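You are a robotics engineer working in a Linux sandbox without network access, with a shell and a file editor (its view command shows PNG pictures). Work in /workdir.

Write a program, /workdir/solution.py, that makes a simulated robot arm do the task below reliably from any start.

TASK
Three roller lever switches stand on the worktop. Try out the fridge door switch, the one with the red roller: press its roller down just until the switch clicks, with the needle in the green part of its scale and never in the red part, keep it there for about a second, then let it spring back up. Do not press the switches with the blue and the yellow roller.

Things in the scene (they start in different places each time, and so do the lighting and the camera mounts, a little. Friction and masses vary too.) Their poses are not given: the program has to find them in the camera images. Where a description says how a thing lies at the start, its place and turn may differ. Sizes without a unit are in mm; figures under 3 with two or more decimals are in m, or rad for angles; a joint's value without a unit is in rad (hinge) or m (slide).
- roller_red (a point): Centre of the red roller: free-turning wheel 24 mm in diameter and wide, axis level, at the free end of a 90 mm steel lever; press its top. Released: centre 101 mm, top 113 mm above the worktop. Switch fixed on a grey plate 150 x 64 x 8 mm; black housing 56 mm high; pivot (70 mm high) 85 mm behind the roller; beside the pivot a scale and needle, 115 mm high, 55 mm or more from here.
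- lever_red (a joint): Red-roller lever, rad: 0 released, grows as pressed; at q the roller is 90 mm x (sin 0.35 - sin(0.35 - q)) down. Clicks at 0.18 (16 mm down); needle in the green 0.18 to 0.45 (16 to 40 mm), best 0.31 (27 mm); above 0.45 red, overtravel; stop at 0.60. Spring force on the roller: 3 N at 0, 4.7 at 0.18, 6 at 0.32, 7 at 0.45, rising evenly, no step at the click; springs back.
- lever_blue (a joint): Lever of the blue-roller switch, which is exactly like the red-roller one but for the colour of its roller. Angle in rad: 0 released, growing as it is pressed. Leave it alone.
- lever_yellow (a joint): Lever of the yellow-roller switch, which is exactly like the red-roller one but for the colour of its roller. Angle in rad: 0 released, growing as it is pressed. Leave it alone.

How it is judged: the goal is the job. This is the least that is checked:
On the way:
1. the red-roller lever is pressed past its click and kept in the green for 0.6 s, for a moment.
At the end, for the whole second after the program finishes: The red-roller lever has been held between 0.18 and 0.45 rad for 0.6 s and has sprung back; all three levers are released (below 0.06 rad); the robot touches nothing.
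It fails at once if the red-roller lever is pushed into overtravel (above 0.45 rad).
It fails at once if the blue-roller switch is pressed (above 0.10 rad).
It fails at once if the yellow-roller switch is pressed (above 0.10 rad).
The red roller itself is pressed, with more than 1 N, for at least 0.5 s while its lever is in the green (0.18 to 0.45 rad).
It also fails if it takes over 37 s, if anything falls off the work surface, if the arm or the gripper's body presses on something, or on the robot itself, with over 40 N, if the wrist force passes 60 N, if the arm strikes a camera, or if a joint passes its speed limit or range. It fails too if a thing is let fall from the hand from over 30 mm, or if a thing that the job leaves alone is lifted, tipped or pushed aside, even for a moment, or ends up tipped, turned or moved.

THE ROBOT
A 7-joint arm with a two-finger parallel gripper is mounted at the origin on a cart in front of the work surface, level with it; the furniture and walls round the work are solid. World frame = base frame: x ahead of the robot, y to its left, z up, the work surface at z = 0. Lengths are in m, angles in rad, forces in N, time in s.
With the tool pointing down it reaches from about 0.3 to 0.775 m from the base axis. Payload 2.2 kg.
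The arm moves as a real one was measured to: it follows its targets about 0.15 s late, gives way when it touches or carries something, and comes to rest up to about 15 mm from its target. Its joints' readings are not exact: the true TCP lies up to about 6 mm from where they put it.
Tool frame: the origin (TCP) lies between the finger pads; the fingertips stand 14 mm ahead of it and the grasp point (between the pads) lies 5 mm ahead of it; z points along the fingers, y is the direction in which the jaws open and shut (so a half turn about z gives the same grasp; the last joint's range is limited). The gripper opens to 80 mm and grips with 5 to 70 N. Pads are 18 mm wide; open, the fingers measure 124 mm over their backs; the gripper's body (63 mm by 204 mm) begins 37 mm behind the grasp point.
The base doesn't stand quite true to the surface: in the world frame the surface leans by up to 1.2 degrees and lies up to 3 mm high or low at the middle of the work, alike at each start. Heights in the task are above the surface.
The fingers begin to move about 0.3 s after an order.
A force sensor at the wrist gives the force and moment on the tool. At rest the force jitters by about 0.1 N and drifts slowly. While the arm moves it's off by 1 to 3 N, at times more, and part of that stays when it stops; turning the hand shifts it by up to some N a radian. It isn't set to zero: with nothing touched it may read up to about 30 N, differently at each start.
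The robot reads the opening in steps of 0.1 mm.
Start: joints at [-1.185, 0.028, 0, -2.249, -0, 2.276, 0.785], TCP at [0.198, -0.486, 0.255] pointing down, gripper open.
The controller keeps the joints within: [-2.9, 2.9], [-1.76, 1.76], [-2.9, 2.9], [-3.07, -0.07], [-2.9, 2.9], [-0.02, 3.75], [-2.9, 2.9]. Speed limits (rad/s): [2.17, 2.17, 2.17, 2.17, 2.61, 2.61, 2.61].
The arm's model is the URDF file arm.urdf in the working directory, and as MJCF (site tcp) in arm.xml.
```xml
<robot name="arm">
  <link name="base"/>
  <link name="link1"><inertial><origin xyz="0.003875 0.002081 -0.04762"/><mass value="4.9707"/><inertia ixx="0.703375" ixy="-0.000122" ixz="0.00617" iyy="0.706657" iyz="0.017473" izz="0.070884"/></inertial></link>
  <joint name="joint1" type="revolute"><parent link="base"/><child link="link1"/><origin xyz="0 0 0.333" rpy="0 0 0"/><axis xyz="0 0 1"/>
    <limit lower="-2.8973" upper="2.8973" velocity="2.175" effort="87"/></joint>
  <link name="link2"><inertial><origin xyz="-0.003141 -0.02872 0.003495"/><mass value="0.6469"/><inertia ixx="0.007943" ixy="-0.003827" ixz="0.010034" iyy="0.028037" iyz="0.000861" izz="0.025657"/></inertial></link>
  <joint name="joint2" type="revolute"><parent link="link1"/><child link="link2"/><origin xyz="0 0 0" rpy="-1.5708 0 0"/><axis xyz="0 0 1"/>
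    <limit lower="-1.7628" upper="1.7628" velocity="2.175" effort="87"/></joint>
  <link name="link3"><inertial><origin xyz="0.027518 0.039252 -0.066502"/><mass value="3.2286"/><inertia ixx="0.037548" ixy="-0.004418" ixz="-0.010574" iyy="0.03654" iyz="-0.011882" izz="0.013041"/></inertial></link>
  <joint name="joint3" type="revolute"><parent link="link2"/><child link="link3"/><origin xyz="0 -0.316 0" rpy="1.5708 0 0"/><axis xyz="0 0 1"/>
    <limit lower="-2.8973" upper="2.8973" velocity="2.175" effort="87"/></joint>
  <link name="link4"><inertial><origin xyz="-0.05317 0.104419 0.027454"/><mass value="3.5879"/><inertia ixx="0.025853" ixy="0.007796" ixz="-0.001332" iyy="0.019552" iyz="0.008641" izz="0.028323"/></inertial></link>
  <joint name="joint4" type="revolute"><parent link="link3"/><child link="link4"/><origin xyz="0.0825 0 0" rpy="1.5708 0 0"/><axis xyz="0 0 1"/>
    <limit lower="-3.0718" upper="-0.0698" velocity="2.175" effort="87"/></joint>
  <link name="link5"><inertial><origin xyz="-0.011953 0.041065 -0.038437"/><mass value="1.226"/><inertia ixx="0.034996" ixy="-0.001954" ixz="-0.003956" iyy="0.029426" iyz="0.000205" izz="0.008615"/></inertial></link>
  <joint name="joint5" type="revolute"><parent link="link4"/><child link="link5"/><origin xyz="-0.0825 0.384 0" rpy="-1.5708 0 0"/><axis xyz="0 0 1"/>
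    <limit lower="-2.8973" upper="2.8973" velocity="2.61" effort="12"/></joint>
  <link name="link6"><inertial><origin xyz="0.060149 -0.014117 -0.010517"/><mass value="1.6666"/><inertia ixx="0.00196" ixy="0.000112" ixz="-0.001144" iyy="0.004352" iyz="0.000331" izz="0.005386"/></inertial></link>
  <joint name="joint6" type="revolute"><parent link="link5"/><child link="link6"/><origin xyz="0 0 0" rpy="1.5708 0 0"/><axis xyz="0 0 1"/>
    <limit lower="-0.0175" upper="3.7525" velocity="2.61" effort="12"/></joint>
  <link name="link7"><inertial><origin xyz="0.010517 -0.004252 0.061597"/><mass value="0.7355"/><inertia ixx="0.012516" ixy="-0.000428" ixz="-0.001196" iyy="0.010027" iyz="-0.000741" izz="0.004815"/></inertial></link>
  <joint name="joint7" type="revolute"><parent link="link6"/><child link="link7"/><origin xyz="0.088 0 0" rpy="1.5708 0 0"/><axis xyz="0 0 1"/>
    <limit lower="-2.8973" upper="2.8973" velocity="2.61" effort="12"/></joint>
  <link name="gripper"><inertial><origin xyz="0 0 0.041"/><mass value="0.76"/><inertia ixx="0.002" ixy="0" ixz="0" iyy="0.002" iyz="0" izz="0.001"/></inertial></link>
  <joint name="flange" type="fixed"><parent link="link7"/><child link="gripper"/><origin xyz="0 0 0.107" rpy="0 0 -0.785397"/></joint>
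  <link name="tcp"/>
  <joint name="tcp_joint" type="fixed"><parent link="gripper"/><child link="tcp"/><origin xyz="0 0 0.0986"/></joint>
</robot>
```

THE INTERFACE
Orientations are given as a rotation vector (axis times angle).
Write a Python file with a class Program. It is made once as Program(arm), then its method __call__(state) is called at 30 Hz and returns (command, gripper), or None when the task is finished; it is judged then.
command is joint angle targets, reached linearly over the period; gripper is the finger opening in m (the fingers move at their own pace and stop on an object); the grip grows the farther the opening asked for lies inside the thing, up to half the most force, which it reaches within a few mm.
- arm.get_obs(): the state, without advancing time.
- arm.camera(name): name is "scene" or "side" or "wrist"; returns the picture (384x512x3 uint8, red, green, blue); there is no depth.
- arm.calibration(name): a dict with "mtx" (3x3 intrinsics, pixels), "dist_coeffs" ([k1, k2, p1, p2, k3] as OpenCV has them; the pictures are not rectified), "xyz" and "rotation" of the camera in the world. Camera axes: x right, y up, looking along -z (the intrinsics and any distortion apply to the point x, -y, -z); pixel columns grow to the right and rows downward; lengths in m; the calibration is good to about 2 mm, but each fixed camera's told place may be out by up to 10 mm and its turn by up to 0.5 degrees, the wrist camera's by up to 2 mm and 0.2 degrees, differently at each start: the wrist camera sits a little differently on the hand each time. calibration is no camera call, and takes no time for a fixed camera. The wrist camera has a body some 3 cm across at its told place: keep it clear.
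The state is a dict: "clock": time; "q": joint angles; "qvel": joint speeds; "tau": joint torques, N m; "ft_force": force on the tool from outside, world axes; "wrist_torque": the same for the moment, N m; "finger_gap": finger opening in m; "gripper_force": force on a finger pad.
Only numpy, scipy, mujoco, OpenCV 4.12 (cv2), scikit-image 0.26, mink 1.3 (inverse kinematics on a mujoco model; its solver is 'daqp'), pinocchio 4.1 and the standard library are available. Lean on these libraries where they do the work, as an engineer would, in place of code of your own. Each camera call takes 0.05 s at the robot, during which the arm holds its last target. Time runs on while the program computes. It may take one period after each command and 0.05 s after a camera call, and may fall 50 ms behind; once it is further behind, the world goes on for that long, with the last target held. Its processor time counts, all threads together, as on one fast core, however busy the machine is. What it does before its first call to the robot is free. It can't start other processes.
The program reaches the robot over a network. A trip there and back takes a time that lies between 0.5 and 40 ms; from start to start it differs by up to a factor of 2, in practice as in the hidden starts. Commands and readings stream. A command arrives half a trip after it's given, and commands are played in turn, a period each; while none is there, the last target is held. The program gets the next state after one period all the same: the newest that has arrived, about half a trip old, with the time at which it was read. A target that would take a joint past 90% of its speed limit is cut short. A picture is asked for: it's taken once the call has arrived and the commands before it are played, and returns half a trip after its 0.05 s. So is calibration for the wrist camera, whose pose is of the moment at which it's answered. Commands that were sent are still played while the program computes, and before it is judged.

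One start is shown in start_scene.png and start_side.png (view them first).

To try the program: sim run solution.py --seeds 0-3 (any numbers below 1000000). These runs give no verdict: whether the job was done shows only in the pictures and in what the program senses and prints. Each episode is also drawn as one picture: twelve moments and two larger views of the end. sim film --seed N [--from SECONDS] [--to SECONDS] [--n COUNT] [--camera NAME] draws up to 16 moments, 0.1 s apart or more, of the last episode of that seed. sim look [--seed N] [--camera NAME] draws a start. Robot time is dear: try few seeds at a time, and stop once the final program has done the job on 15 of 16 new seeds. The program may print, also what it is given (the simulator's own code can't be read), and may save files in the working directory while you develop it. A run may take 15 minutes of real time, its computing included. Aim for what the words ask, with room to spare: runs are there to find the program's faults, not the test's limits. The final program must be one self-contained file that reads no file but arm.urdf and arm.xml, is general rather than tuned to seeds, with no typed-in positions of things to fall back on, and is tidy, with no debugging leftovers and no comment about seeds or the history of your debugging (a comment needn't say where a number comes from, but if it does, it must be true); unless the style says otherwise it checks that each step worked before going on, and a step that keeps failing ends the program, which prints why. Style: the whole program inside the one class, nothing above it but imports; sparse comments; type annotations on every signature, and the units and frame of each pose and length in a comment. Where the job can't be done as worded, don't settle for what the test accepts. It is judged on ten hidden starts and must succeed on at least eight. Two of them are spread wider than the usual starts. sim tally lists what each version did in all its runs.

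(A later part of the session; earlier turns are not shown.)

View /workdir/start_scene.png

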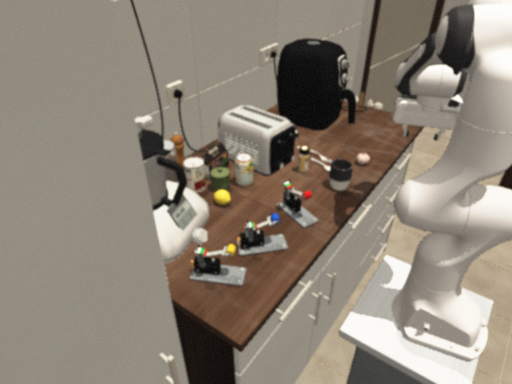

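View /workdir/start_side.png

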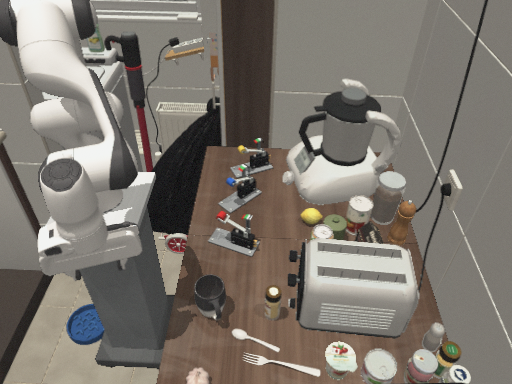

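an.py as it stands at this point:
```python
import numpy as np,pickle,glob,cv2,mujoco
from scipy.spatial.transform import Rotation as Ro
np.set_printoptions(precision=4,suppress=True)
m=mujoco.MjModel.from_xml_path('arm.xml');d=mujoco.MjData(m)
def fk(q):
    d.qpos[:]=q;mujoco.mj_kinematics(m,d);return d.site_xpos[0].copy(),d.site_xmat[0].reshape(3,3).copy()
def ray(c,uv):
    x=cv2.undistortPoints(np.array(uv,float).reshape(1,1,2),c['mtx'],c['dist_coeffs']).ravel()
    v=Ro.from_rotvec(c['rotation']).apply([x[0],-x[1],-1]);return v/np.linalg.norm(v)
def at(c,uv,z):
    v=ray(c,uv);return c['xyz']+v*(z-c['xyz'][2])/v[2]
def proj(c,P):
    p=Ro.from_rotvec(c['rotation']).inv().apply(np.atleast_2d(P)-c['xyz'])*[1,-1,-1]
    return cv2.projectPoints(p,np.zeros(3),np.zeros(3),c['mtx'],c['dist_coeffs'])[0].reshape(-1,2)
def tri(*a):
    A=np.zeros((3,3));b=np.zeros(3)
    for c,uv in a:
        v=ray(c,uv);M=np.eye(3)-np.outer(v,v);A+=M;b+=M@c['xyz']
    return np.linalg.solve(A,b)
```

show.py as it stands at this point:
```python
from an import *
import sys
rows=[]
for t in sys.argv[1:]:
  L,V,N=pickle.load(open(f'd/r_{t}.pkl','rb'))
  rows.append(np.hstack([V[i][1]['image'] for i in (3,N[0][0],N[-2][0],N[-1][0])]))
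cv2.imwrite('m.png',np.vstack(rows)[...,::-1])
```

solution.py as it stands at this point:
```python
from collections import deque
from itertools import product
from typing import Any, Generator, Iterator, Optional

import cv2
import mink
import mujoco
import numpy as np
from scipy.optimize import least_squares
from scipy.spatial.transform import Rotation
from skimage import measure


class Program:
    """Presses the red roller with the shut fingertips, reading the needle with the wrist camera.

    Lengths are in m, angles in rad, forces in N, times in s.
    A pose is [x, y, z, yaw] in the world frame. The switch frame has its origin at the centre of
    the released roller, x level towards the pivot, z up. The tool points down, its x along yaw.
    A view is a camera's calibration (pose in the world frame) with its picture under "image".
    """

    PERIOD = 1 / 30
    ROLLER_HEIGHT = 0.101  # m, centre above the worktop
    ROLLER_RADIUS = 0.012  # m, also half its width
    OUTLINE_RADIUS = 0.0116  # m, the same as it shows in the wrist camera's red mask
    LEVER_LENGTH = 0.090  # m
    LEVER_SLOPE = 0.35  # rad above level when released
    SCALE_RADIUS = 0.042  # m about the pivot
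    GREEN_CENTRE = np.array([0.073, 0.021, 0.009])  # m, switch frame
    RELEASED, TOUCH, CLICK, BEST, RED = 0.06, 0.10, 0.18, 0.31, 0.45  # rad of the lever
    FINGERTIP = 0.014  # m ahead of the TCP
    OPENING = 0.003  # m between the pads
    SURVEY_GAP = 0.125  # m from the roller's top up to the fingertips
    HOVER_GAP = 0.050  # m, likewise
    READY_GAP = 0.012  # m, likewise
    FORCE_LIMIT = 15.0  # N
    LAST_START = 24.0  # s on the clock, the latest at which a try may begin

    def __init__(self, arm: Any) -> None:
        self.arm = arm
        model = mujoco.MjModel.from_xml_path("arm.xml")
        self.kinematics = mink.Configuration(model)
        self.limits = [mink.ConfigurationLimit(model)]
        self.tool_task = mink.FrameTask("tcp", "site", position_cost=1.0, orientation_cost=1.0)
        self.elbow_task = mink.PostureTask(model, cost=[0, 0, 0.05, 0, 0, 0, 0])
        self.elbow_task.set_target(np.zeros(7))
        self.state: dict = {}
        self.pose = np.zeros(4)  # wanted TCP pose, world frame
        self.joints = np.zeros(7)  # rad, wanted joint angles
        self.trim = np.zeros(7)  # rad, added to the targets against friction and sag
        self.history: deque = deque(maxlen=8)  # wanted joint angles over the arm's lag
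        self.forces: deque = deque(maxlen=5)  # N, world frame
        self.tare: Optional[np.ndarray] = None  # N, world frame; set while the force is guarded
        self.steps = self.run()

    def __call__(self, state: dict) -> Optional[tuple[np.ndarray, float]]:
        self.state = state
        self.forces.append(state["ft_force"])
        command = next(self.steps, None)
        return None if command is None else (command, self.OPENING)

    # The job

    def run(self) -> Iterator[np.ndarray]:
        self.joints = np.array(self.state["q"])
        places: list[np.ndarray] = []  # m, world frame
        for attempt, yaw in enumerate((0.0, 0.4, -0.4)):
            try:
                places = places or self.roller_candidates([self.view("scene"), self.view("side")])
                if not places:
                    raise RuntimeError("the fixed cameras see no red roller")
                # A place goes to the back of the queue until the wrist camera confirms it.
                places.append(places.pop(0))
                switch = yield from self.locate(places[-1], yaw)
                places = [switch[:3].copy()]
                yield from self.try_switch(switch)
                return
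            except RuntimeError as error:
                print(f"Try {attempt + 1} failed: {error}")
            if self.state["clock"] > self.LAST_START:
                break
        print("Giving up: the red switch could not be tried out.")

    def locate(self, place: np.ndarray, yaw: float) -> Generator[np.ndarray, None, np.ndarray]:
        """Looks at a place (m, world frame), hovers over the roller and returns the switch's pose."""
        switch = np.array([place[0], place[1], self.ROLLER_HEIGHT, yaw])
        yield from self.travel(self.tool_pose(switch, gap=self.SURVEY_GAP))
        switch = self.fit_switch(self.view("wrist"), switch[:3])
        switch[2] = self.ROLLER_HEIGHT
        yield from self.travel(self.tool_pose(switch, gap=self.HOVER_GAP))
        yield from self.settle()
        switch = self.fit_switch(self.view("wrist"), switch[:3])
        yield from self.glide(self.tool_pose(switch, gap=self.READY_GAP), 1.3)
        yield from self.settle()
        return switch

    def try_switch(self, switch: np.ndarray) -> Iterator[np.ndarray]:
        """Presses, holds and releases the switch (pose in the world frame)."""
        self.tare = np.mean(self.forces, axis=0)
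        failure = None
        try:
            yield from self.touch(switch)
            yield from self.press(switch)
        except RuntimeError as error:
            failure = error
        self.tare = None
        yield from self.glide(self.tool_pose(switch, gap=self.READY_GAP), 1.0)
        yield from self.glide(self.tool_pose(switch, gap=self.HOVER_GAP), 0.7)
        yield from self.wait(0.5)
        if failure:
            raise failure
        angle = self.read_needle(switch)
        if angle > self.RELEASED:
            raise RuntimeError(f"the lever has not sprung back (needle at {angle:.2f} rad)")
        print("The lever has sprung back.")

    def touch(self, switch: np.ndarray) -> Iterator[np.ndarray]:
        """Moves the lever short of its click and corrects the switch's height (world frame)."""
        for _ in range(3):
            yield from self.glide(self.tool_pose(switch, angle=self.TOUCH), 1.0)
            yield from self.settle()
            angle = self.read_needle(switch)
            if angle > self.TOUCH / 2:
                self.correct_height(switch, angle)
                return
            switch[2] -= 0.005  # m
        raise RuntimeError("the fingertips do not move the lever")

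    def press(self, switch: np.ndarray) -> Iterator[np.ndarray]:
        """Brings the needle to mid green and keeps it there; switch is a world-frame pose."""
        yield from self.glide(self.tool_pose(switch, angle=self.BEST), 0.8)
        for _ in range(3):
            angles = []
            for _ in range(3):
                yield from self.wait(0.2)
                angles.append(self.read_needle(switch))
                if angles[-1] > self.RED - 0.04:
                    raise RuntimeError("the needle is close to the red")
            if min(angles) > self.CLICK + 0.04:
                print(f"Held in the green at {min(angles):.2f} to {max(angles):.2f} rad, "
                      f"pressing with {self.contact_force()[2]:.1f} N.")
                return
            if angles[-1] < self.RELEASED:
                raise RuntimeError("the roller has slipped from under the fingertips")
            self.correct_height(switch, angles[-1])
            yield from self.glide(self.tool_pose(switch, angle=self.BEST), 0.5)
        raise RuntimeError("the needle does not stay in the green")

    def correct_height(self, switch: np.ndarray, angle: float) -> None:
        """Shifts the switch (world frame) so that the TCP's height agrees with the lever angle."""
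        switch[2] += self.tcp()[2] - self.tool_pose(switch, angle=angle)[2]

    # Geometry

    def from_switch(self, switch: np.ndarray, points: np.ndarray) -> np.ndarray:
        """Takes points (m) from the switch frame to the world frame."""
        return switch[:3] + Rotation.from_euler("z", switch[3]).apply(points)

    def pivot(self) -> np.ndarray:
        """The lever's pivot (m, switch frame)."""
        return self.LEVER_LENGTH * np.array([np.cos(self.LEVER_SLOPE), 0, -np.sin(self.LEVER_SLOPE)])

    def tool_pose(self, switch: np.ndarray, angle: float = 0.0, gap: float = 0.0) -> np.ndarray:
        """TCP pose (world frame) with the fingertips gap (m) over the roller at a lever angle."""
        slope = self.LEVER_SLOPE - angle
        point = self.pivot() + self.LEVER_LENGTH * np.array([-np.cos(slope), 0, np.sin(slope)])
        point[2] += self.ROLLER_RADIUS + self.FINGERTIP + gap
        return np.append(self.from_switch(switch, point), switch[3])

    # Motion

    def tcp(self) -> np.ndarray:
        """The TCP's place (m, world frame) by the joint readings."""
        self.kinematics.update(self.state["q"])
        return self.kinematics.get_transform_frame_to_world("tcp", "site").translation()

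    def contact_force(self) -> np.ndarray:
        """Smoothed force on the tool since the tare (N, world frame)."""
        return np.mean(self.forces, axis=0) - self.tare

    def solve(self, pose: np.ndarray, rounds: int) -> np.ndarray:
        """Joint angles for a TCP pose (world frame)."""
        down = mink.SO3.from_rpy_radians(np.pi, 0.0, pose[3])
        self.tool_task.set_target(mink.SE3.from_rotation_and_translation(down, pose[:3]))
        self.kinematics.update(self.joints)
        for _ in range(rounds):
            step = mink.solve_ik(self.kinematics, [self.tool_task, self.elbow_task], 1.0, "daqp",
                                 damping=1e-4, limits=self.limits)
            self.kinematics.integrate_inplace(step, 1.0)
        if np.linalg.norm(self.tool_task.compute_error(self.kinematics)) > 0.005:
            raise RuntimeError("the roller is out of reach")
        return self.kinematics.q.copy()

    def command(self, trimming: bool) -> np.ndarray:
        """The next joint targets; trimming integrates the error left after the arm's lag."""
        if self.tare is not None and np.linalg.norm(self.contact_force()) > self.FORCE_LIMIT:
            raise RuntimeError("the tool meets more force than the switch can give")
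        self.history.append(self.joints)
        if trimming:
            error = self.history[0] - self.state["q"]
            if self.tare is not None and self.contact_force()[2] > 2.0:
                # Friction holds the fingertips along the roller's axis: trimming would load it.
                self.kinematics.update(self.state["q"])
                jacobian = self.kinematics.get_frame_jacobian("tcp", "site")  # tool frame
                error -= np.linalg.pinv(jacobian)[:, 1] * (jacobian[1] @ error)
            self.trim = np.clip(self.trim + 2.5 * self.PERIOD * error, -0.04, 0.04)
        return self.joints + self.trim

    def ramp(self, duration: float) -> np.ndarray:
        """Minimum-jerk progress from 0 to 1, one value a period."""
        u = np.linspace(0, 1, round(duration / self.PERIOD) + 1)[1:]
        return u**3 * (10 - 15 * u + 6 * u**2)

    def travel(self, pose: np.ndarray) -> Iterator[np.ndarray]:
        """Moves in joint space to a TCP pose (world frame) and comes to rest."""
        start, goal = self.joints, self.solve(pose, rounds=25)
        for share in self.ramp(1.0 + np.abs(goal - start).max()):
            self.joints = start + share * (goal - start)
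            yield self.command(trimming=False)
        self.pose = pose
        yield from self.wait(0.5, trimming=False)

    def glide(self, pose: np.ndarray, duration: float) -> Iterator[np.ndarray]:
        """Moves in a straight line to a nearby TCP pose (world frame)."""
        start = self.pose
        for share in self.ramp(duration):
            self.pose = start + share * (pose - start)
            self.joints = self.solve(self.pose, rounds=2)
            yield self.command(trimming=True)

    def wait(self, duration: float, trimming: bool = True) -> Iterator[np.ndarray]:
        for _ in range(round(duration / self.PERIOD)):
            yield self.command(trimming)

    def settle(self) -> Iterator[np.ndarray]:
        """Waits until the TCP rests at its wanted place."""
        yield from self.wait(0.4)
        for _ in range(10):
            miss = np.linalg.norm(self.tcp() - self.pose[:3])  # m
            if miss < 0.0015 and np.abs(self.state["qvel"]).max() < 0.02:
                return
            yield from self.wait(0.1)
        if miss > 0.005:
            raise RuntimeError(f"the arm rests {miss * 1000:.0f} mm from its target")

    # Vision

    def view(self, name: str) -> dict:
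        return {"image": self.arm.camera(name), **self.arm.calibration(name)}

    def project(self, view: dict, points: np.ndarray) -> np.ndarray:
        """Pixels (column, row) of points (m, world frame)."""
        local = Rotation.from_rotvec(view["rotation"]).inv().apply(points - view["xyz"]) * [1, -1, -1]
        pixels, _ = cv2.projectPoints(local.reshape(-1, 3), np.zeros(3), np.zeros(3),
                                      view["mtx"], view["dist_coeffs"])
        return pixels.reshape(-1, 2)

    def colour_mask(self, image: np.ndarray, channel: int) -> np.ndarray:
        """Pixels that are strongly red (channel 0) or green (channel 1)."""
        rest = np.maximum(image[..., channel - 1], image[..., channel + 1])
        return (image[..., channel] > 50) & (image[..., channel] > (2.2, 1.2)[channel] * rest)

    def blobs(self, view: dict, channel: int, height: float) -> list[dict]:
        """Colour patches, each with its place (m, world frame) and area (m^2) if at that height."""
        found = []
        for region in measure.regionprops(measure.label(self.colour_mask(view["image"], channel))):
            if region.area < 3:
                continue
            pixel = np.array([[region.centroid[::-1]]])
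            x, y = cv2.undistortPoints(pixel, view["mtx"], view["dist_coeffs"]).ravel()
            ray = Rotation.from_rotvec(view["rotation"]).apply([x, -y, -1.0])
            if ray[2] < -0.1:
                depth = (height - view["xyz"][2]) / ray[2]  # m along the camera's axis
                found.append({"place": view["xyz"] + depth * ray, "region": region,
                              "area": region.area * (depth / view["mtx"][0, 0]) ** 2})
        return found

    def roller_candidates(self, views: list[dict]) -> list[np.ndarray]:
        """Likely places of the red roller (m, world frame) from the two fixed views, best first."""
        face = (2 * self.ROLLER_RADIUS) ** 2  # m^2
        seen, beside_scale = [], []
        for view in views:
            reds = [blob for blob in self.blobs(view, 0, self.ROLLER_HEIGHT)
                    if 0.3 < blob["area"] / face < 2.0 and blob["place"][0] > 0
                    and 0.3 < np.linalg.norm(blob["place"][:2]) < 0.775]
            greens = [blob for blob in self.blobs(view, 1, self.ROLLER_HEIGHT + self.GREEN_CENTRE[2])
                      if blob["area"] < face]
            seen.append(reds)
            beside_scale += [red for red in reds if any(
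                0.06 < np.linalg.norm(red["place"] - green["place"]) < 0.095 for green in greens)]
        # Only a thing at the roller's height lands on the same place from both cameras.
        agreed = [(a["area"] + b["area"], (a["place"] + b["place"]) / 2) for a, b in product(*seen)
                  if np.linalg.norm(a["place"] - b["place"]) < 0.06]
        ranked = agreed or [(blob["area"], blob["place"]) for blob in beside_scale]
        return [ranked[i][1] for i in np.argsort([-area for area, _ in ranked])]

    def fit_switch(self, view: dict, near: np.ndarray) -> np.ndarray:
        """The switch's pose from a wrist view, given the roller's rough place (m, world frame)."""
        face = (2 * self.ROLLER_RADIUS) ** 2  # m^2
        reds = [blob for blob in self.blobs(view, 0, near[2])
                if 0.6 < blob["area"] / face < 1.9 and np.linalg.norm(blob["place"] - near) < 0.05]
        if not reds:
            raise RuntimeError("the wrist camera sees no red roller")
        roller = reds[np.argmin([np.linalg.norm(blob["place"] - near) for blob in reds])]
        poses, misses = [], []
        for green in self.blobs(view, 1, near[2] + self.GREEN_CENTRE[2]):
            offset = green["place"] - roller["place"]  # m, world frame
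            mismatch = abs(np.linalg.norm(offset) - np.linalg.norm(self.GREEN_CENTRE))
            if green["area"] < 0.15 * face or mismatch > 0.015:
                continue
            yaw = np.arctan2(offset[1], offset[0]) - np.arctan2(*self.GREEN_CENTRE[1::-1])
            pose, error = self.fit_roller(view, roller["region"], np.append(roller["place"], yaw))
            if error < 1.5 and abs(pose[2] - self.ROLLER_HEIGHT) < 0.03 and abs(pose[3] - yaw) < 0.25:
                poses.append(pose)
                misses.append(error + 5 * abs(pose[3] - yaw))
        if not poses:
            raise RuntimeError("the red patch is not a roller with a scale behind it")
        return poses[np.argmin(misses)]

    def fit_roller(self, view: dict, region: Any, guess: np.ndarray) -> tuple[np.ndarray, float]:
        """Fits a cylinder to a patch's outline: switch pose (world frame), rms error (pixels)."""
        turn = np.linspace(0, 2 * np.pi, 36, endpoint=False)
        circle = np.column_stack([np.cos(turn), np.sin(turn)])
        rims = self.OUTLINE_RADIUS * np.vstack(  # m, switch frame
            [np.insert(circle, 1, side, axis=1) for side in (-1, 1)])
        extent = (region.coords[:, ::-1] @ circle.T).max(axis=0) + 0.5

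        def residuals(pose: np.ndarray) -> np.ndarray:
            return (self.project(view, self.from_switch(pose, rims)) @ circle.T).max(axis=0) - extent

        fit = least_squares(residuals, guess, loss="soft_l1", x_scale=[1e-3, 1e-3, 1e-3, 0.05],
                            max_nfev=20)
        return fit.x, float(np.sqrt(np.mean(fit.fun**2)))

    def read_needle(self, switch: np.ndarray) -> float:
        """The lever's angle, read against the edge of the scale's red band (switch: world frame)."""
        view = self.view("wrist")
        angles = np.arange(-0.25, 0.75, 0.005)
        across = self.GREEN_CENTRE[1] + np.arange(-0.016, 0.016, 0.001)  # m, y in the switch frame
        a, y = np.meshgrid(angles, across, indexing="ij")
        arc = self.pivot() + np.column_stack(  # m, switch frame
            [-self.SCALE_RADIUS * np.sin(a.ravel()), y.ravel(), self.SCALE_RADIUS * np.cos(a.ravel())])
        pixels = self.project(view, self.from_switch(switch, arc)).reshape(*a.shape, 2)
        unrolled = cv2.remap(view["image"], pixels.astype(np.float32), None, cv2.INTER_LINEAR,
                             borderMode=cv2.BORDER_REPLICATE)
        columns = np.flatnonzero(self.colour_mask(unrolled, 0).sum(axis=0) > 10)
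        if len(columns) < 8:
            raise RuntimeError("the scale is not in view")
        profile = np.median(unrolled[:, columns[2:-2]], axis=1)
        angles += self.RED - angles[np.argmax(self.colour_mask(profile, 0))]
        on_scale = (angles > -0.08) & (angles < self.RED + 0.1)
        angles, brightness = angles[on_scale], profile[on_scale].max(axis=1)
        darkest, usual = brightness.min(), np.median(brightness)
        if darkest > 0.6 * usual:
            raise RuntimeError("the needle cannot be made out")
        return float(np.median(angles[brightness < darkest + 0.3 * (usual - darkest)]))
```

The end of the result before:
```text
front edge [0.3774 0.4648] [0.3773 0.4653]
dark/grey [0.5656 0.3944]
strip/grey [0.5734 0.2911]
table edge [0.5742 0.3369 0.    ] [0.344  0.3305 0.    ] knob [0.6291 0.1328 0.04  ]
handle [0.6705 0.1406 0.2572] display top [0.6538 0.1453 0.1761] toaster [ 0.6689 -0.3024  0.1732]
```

```bash
cd /workdir; python - <<'E'
s=open('solution.py').read()
def rep(a,b):
    global s
    assert s.count(a)==1,a
    s=s.replace(a,b)
def between(a,b,new):
    global s
    i=s.index(a);j=s.index(b,i);s=s[:i]+new+s[j:]
rep("from typing import Any, Generator, Iterator, Optional","from typing import Any, Generator, Iterator, Optional")
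rep('''    GREEN_CENTRE =''','''    NEEDLE_LIFT = 0.003  # m above the scale
    GREEN_CENTRE =''')
rep('''    FORCE_LIMIT =''','''    MAX_SKEW = 0.9  # rad that the hand may turn left of the lever and still see the needle
    FORCE_LIMIT =''')
rep("LAST_START = 24.0","LAST_START = 21.0")
rep('''        self.tare: Optional[np.ndarray] = None  # N, world frame; set while the force is guarded
''','''        self.tare = np.zeros(3)  # N, world frame
        self.guarded = True
        self.roller_axis = np.zeros(3)  # unit vector, world frame, once the switch is found
''')
between("    def run(","    def touch(",'''    def run(self) -> Iterator[np.ndarray]:
        self.joints = np.array(self.state["q"])
        self.tare = np.array(self.state["ft_force"])
        tcp = self.tcp()
        self.pose = np.append(tcp.translation(), tcp.rotation().compute_yaw_radians())
        places: list[np.ndarray] = []  # m, world frame
        for attempt in range(3):
            try:
                places = places or self.roller_candidates([self.view("scene"), self.view("side")])
                if not places:
                    raise RuntimeError("the fixed cameras see no red roller")
                # A place goes to the back of the queue until the wrist camera confirms it.
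                places.append(places.pop(0))
                switch = yield from self.locate(places[-1], self.SURVEY_GAP + 0.025 * attempt)
                places = [switch[:3].copy()]
                yield from self.touch(switch)
                yield from self.press(switch)
                yield from self.release(switch)
                return
            except RuntimeError as error:
                print(f"Try {attempt + 1} failed: {error}.")
            yield from self.withdraw()
            if self.state["clock"] > self.LAST_START:
                break
        print("Giving up: the red switch could not be tried out.")

    def locate(self, place: np.ndarray, gap: float) -> Generator[np.ndarray, None, np.ndarray]:
        """Looks from gap (m) over a place (m, world frame), goes down to just above the roller
        and returns the switch's pose (world frame)."""
        switch = np.array([place[0], place[1], self.ROLLER_HEIGHT, self.free_yaw(place)])
        survey = self.tool_pose(switch, gap=gap)
        survey[0] -= 0.02  # m, world x: short of the roller, for the place is only rough
        distance = np.linalg.norm(survey[:3] - self.pose[:3])  # m
        yield from self.glide(survey, 1.2 + distance / 0.3, trimming=False)
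        yield from self.wait(0.5, trimming=False)
        switch = self.fit_switch(self.view("wrist"), switch[:3])
        switch[2] = self.ROLLER_HEIGHT
        yield from self.glide(self.tool_pose(switch, gap=self.HOVER_GAP), 1.5, trimming=False)
        yield from self.wait(0.3, trimming=False)
        yield from self.settle()
        switch = self.fit_switch(self.view("wrist"), switch[:3])
        yield from self.glide(self.tool_pose(switch, gap=self.READY_GAP), 1.3)
        yield from self.settle()
        self.tare = np.mean(self.forces, axis=0)
        self.roller_axis = np.array([-np.sin(switch[3]), np.cos(switch[3]), 0.0])
        return switch

''')
rep('''    def correct_height(''','''    def release(self, switch: np.ndarray) -> Iterator[np.ndarray]:
        """Lets the lever up and checks that it has sprung back; switch is a world-frame pose."""
        yield from self.glide(self.tool_pose(switch, gap=self.READY_GAP), 1.0)
        yield from self.glide(self.tool_pose(switch, gap=self.HOVER_GAP), 0.8)
        yield from self.wait(0.5)
        angle = self.read_needle(switch)
        if angle > self.RELEASED:
            raise RuntimeError(f"the lever has not sprung back (needle at {angle:.2f} rad)")
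        print("The lever has sprung back.")

    def withdraw(self) -> Iterator[np.ndarray]:
        """Rises clear of the switches after a failed step."""
        clear = self.pose.copy()  # world frame
        clear[2] = max(clear[2], self.ROLLER_HEIGHT + self.SURVEY_GAP)
        self.guarded = False
        self.trim = np.zeros(7)
        yield from self.glide(clear, 1.5, trimming=False)
        yield from self.wait(0.3, trimming=False)
        self.guarded = True

    def correct_height(''')
rep("switch[2] += self.tcp()[2] -","switch[2] += self.tcp().translation()[2] -")
rep("np.linalg.norm(self.tcp() - self.pose[:3])","np.linalg.norm(self.tcp().translation() - self.pose[:3])")
rep('''    def tool_pose(''','''    def free_yaw(self, place: np.ndarray) -> float:
        """The hand's yaw over a place (m, world frame) that swings neither its long body nor its
        camera into the things behind and beside the switches: between straight ahead and radial."""
        return float(np.arctan2(place[1], place[0]) / 2)

    def tool_pose(''')
rep('''        return np.append(self.from_switch(switch, point), switch[3])''','''        yaw = np.clip(self.free_yaw(switch[:3]), switch[3], switch[3] + self.MAX_SKEW)
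        return np.append(self.from_switch(switch, point), yaw)''')
between("    def tcp(","    def contact_force",'''    def tcp(self) -> mink.SE3:
        """The tool frame in the world frame (m), by the joint readings."""
        self.kinematics.update(self.state["q"])
        return self.kinematics.get_transform_frame_to_world("tcp", "site")

''')
rep("def solve(self, pose: np.ndarray, rounds: int)","def solve(self, pose: np.ndarray)")
rep('"""Joint angles for a TCP pose (world frame)."""','"""Joint angles for a TCP pose (world frame) close to the last one."""')
rep("range(rounds)","range(3)")
between("    def command(","    def wait(",'''    def command(self, trimming: bool) -> np.ndarray:
        """The next joint targets; trimming integrates the error left after the arm's lag."""
        force = self.contact_force()
        if self.guarded and np.linalg.norm(force) > self.FORCE_LIMIT:
            raise RuntimeError("the tool meets more force than the switch can give")
        self.history.append(self.joints)
        if trimming:
            error = self.history[0] - self.state["q"]
            if force[2] > 2.0:
                # Friction holds the fingertips along the roller's axis: trimming would load it.
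                axis = self.tcp().rotation().inverse().apply(self.roller_axis)  # tool frame
                jacobian = self.kinematics.get_frame_jacobian("tcp", "site")
                error -= np.linalg.pinv(jacobian)[:, :3] @ axis * (axis @ jacobian[:3] @ error)
            self.trim = np.clip(self.trim + 2.5 * self.PERIOD * error, -0.04, 0.04)
        return self.joints + self.trim

    def glide(self, goal: np.ndarray, duration: float, trimming: bool = True) -> Iterator[np.ndarray]:
        """Moves the TCP in a straight line, with minimum jerk, to a pose (world frame)."""
        start = self.pose
        for u in np.linspace(0, 1, round(duration / self.PERIOD) + 1)[1:]:
            pose = start + u**3 * (10 - 15 * u + 6 * u**2) * (goal - start)
            self.joints, self.pose = self.solve(pose), pose
            yield self.command(trimming)

''')
rep('''        return float(np.median(angles[brightness < darkest + 0.3 * (usual - darkest)]))
''','''        seen = np.median(angles[brightness < darkest + 0.3 * (usual - darkest)])
        # The needle stands off the scale, so a slanting view shifts it.
        eye = Rotation.from_euler("z", -switch[3]).apply(view["xyz"] - switch[:3]) - self.pivot()
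        along, _, above = Rotation.from_euler("y", seen).apply(eye)  # m, from the pivot
        slant = along / (above - self.SCALE_RADIUS)
        return float(seen - slant * self.NEEDLE_LIFT / self.SCALE_RADIUS)
''')
open('solution.py','w').write(s)
w=open('wrap.txt').read().replace("s.tcp()","s.tcp().translation()")
open('wrap.txt','w').write(w)
E
python - <<'E'
import pickle,numpy as np
from solution import Program
P=Program(None)
for t in ('1799217292.488','1799217335.581'):
    L,V,N=pickle.load(open(f'd/r_{t}.pkl','rb'))
    for i,sw in N:
        P.view=lambda n:V[i][1];print(round(P.read_needle(sw),3),end=' ')
    print()
q0=np.array([-1.185, 0.028, 0, -2.249, -0, 2.276, 0.785])
for x,y in [(.34,.32),(.36,0),(.55,.3),(.35,-.45),(.55,-.45)]:
    P=Program(None);P.state={'q':q0};P.forces.append(np.zeros(3));P.joints=q0;t=P.tcp();P.pose=np.append(t.translation(),t.rotation().compute_yaw_radians())
    g=np.array([x-.02,y,.252,np.arctan2(y,x)/2]);Q=np.array(list(P.glide(g,1.2+np.linalg.norm(g[:3]-P.pose[:3])/.3,False)))
    print(x,y,len(Q)/30,(np.abs(np.diff(Q,axis=0)).max(0)*30).round(2),Q[:,3].min().round(2))
E
cat solution.py wrap.txt > dev.py; sim run dev.py --seeds 18,10,17
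```

```text
0.102 0.308 0.308 0.305 -0.001 
0.081 0.303 0.303 0.299 0.002 
0.34 0.32 3.933333333333333 [1.44 0.82 0.   0.65 0.   0.3  0.7 ] -3.01
0.36 0 2.9 [0.9  0.58 0.   0.57 0.   0.1  0.19] -2.86
0.55 0.3 4.033333333333333 [1.06 0.58 0.   0.65 0.   0.14 0.4 ] -2.74
0.35 -0.45 1.6666666666666667 [0.28 0.12 0.   0.14 0.   0.03 0.54] -2.25
0.55 -0.45 2.3 [0.41 0.43 0.   0.64 0.   0.21 0.31] -2.25
seed 18: ran (18.24 s)
  peaks (forces smoothed over 0.04 s; joint_speed as a share of its limit): {'wrist_N': 7.18, 'joint_speed': 0.51}
  printed:
    cand [[0.499, 0.287, 0.101]]
    4.6 fit [ 0.5104  0.272   0.101  -0.6401] [ 0.5104  0.2724  0.1004 -0.6637] 0.35
    7.3 fit [ 0.5083  0.2721  0.101  -0.6325] [ 0.5088  0.2728  0.1002 -0.6566] 0.38
    12.6 needle 0.093 zsw 0.1002 implied 0.0994 err [-2.2 -2.9 -0.2] [-1.6 -1.3  3.4]
    13.7 needle 0.302 zsw 0.0994 implied 0.0986 err [-1.2 -3.4 -0.1] [-1.  -1.   5.2]
    14.0 needle 0.305 zsw 0.0994 implied 0.0988 err [-1.3 -3.3 -0.1] [-1.7 -1.8  5.2]
    14.4 needle 0.305 zsw 0.0994 implied 0.0989 err [-1.4 -3.1 -0.1] [-2.1 -2.6  5.2]
    Held in the green at 0.30 to 0.30 rad, pressing with 5.2 N.
    16.8 needle -0.003 zsw 0.0994 implied 0.1507 err [-2.  -0.9  1.5] [-0.1 -0.2 -0.5]
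    The lever has sprung back.
    log 1799217663.178
seed 10: ran (15.72 s)
  peaks (forces smoothed over 0.04 s; joint_speed as a share of its limit): {'wrist_N': 5.54, 'joint_speed': 0.23}
  printed:
    cand [[0.393, -0.28, 0.101]]
    2.8 fit [ 0.3986 -0.2959  0.101  -0.7897] [ 0.3987 -0.2954  0.1004 -0.8184] 0.29
    5.5 fit [ 0.3991 -0.2948  0.101  -0.7867] [ 0.3988 -0.2941  0.0988 -0.8197] 0.36
    10.0 needle 0.124 zsw 0.0988 implied 0.1005 err [-0.1 -0.8 -0.4] [-1.7 -1.4  3.7]
    11.2 needle 0.308 zsw 0.1005 implied 0.1004 err [ 0.3 -1.1 -0. ] [0.2 0.1 5.1]
    11.5 needle 0.304 zsw 0.1005 implied 0.1001 err [ 0.6 -1.3  0.1] [-0.5 -0.6  5.2]
    11.8 needle 0.304 zsw 0.1005 implied 0.1001 err [ 0.6 -1.4  0.1] [-0.5 -0.7  5.2]
    Held in the green at 0.30 to 0.31 rad, pressing with 5.2 N.
    14.3 needle 0.005 zsw 0.1005 implied 0.1539 err [-1.   1.6  2.9] [ 0.4 -0.2 -0.4]
    The lever has sprung back.
    log 1799217651.062
seed 17: ran (16.58 s)
  peaks (forces smoothed over 0.04 s; joint_speed as a share of its limit): {'wrist_N': 6.83, 'joint_speed': 0.5}
  printed:
    cand [[0.399, 0.134, 0.101]]
    4.0 fit [ 0.4066  0.1325  0.101  -0.4069] [ 0.4055  0.1326  0.0955 -0.4441] 0.32
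    6.9 fit [ 0.4055  0.1337  0.101  -0.4038] [ 0.4051  0.1342  0.0993 -0.4197] 0.32
    11.0 needle 0.089 zsw 0.0993 implied 0.0980 err [-1.  -1.1 -0.3] [-0.8 -2.1  3.7]
    12.1 needle 0.302 zsw 0.0980 implied 0.0972 err [ 0.8 -1.8 -0.2] [ 0.1 -0.7  5.8]
    12.4 needle 0.302 zsw 0.0980 implied 0.0972 err [ 0.8 -1.7 -0.2] [-0.2 -0.9  5.9]
    12.8 needle 0.302 zsw 0.0980 implied 0.0972 err [ 0.8 -1.7 -0.2] [-0.6 -1.3  5.9]
    Held in the green at 0.30 to 0.30 rad, pressing with 5.9 N.
    15.2 needle -0.001 zsw 0.0980 implied 0.1492 err [-2.4 -0.4  1.2] [ 0.2 -0.4  0.1]
    The lever has sprung back.
    log 1799217657.051
seed 10 drawn, picture: /workdir/pics/film_15_10.png
seed 17 drawn, picture: /workdir/pics/film_15_17.png
seed 18 drawn, picture: /workdir/pics/film_15_18.png
3 run
```

```bash
cd /workdir; python show.py 1799217663.178 1799217651.062 1799217657.051; python -c "
from an import *
np.set_printoptions(precision=1,linewidth=150)
L,V,N=pickle.load(open('d/r_1799217663.178.pkl','rb'))
for st,q,pose,t in L[::8]:
    p,R=fk(st['q']);print(round(st['clock'],2),p*1e3,round(np.arctan2(R[1,0],R[0,0]),2),(p-pose[:3])*1e3,st['ft_force']-L[0][0]['ft_force'],(st['wrist_torque']-L[0][0]['wrist_torque'])*10)
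"
```

View /workdir/m.png

```text
0.0 [ 197.5 -486.3  253. ] -1.18 [-0. -0.  0.] [0. 0. 0.] [0. 0. 0.]
0.42 [ 197.5 -486.3  252.6] -1.18 [-1.1 -3.  -0.5] [-0.1 -0.1  0.3] [ 0.1 -0.  -0. ]
0.69 [ 198.  -484.8  251. ] -1.18 [ -6.2 -16.9  -2. ] [-0.4 -0.9  0.6] [-0.3  0.2  0.1]
0.96 [ 207.3 -470.4  246.4] -1.16 [ -9.2 -36.2  -6.6] [-1.2 -1.4  0.4] [-0.8  0.   0.1]
1.23 [ 222.8 -433.3  246.9] -1.1 [-13.4 -53.1  -6. ] [ 0.  -0.4  1. ] [-0.8 -0.   0.4]
1.49 [ 245.  -374.5  247.2] -0.99 [-17.7 -66.9  -5.6] [-0.4  0.1 -0.3] [-0.8 -0.2  1. ]
1.76 [ 272.9 -298.1  247.4] -0.83 [-21.5 -77.8  -5.2] [-2.1 -2.3  2.1] [-0.7 -0.2  1.9]
2.02 [ 305.4 -207.1  248.4] -0.65 [-24.  -82.9  -4.1] [ 0.1 -3.3  1.6] [-0.3 -0.3  2.7]
2.29 [ 337.7 -107.8  250.9] -0.47 [-27.3 -81.3  -1.5] [ 0.9 -1.1  2.4] [ 0.1 -0.2  3.4]
2.56 [363.2  -9.  254. ] -0.29 [-35.5 -74.9   1.7] [-0.2  0.   0.4] [0.4 0.4 4.2]
2.83 [392.9  80.  257.8] -0.12 [-35.2 -66.6   5.6] [ 1.3 -1.2  1.1] [0.3 0.4 4.7]
3.09 [422.8 157.3 255.3] 0.02 [-28.5 -53.    3.2] [ 1.  -1.   0.9] [0.5 0.3 5.2]
3.36 [447.5 219.2 252.6] 0.12 [-19.7 -34.9   0.6] [ 0.3 -2.  -0.4] [0.5 0.4 5.5]
3.62 [465.  260.9 250.5] 0.19 [-10.9 -17.3  -1.6] [ 0.3 -2.3  0.5] [0.4 0.5 5.5]
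3.89 [474.4 281.5 249.6] 0.23 [-4.5 -4.9 -2.4] [ 0.3 -2.5  0. ] [0.2 0.6 5.5]
4.16 [477.7 287.4 249.2] 0.24 [-1.4  0.5 -2.8] [ 0.9 -2.3 -0.2] [0.  0.5 5.6]
4.42 [478.1 287.3 249.2] 0.24 [-1.1  0.4 -2.8] [ 0.6 -2.8 -0.2] [-0.1  0.6  5.6]
4.83 [478.1 287.3 249.2] 0.24 [-1.3  0.5 -2.3] [ 0.5 -2.8 -0.2] [-0.1  0.6  5.7]
5.09 [478.1 287.  248.8] 0.24 [-4.8  1.9  5.9] [ 0.2 -2.6  0.1] [-0.1  0.6  5.7]
5.36 [479.  283.3 239.2] 0.24 [-12.5   2.1  17. ] [ 0.3 -2.6  0.5] [0.1 0.5 5.5]
5.62 [485.5 278.4 217.8] 0.23 [-16.2   2.   19.8] [ 0.6 -2.4 -0.3] [0.2 0.3 5.6]
5.89 [495.9 273.7 192.7] 0.23 [-12.7   0.4  11.3] [-0.3 -2.4 -0.7] [0.3 0.1 5.6]
6.16 [503.  271.6 177.9] 0.22 [-7.5 -0.8  0.9] [ 0.4 -2.7 -0.1] [0.2 0.  5.5]
6.42 [504.9 271.7 175.6] 0.22 [-5.6 -0.6 -1.4] [ 0.6 -2.7  0.3] [0.3 0.2 5.5]
6.69 [505.1 271.9 175.8] 0.22 [-5.3 -0.5 -1.2] [ 0.6 -2.6  0.3] [0.2 0.4 5.5]
6.96 [507.7 271.8 177.2] 0.23 [-2.8 -0.5  0.2] [ 0.2 -2.9 -0.1] [0.2 0.3 5.5]
7.22 [510.1 271.7 177.4] 0.24 [-0.3 -0.7  0.4] [ 0.2 -2.5  0.3] [0.2 0.4 5.5]
7.62 [511.  272.1 176.8] 0.24 [ 0.6 -0.3  0.9] [ 0.5 -2.7  0. ] [0.2 0.4 5.6]
7.89 [510.9 272.1 175.6] 0.24 [ 0.9 -0.4  8.2] [ 0.8 -2.6  0.3] [0.2 0.6 5.5]
8.16 [511.2 272.3 165.8] 0.24 [ 1.8 -0.3 12.8] [ 0.5 -2.1  1. ] [0.2 0.5 5.4]
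8.43 [511.7 272.9 150.1] 0.24 [2.7 0.2 8.6] [ 0.5 -3.  -0.4] [0.1 0.4 5.5]
8.69 [511.2 273.8 139.7] 0.24 [2.4 1.1 1.5] [ 0.6 -2.7 -0.2] [0.2 0.4 5.5]
8.96 [510.5 273.7 137.9] 0.24 [ 1.7  1.  -0.3] [ 0.9 -2.9 -0. ] [0.2 0.5 5.6]
9.22 [510.  273.5 137.2] 0.24 [ 1.2  0.7 -1. ] [ 0.8 -2.8 -0. ] [0.2 0.5 5.5]
9.49 [509.7 273.3 136.9] 0.24 [ 0.9  0.6 -1.4] [ 0.8 -2.9  0.2] [0.2 0.5 5.6]
9.76 [509.7 273.3 136.8] 0.24 [ 0.8  0.5 -1.4] [ 0.8 -2.9  0.3] [0.2 0.6 5.6]
10.03 [509.7 273.3 136.9] 0.24 [ 0.9  0.5 -1.3] [ 0.9 -2.8  0.2] [0.2 0.4 5.5]
10.29 [509.3 273.1 137.7] 0.24 [0.6 0.3 0.2] [ 0.6 -2.8  0. ] [0.1 0.5 5.6]
10.56 [508.3 272.6 137.5] 0.24 [ 0.2 -0.8  7. ] [ 1.  -2.2 -0. ] [0.1 0.3 5.5]
10.82 [504.8 271.6 133.3] 0.24 [-2.2 -2.5 12.3] [ 1.  -2.6  0.2] [0.1 0.5 5.4]
11.09 [503.6 272.  124. ] 0.25 [-3.1 -2.3  6.4] [ 0.5 -4.1  3.1] [-2.   2.3  5.6]
11.36 [503.6 272.1 120.9] 0.25 [-3.1 -2.3  3.3] [-0.3 -4.4  3.5] [-2.8  2.7  5.7]
11.62 [503.6 272.  119.3] 0.25 [-3.1 -2.3  1.6] [-0.1 -3.7  3.9] [-2.2  2.4  5.7]
11.89 [503.7 272.1 117.9] 0.25 [-3.  -2.3  0.3] [-0.3 -3.8  3.5] [-2.4  2.6  5.6]
12.16 [503.8 271.9 117.5] 0.25 [-2.9 -2.4 -0.1] [-0.4 -4.2  3.6] [-2.8  3.   5.7]
12.43 [504.3 271.6 117.5] 0.25 [-2.4 -2.8 -0.2] [-0.7 -4.   3.8] [-3.   3.3  5.6]
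12.82 [504.7 271.3 117.5] 0.24 [-1.9 -3.2  1.1] [-0.7 -4.2  3.5] [-3.3  3.3  5.7]
13.09 [504.6 271.2 116.2] 0.24 [-0.9 -4.1  9.8] [ 0.  -3.   4.2] [-0.8  1.7  5.6]
13.36 [504.5 271.4 106.4] 0.24 [-0.1 -4.6  7.9] [ 0.5 -2.8  4.9] [0.1 1.2 5.6]
13.62 [503.5 272.5  98.2] 0.25 [-1.  -3.6  0. ] [-0.2 -3.8  5.5] [-1.5  2.3  5.7]
14.03 [503.3 272.8  98. ] 0.25 [-1.3 -3.3 -0.1] [-0.8 -4.6  5.5] [-3.6  3.8  5.7]
14.56 [503.1 273.1  98.1] 0.25 [-1.5 -2.9 -0.4] [-1.5 -5.7  5.4] [-5.7  5.6  5.8]
14.82 [503.1 273.1  98.1] 0.25 [ -2.5  -2.1 -10.3] [-1.5 -5.8  5.4] [-5.8  5.7  5.8]
15.09 [505.5 273.4 103.5] 0.25 [ -2.2  -0.2 -23.6] [-2.3 -6.9  4.7] [-8.   7.8  5.9]
15.36 [510.1 274.5 125.7] 0.25 [  1.3   1.8 -11.4] [-0.3 -5.4  2. ] [-5.   4.2  5.7]
15.62 [510.6 275.1 135.4] 0.25 [ 1.8  2.3 -4.4] [ 1.1 -2.5 -0.4] [0.1 0.4 5.5]
15.89 [509.7 274.6 138.4] 0.25 [  0.9   1.9 -21. ] [ 0.2 -3.5 -0.2] [0.1 0.4 5.5]
16.16 [510.6 275.1 162.2] 0.25 [  1.8   2.3 -12.6] [ 1.3 -2.3 -0.7] [0.3 0.2 5.5]
16.43 [509.  273.7 179.5] 0.25 [0.2 1.  4.1] [ 0.1 -2.7  0.4] [0.1 0.4 5.7]
16.69 [507.2 272.1 177.4] 0.24 [-1.6 -0.6  2. ] [ 0.8 -2.7 -0. ] [0.2 0.3 5.5]
```

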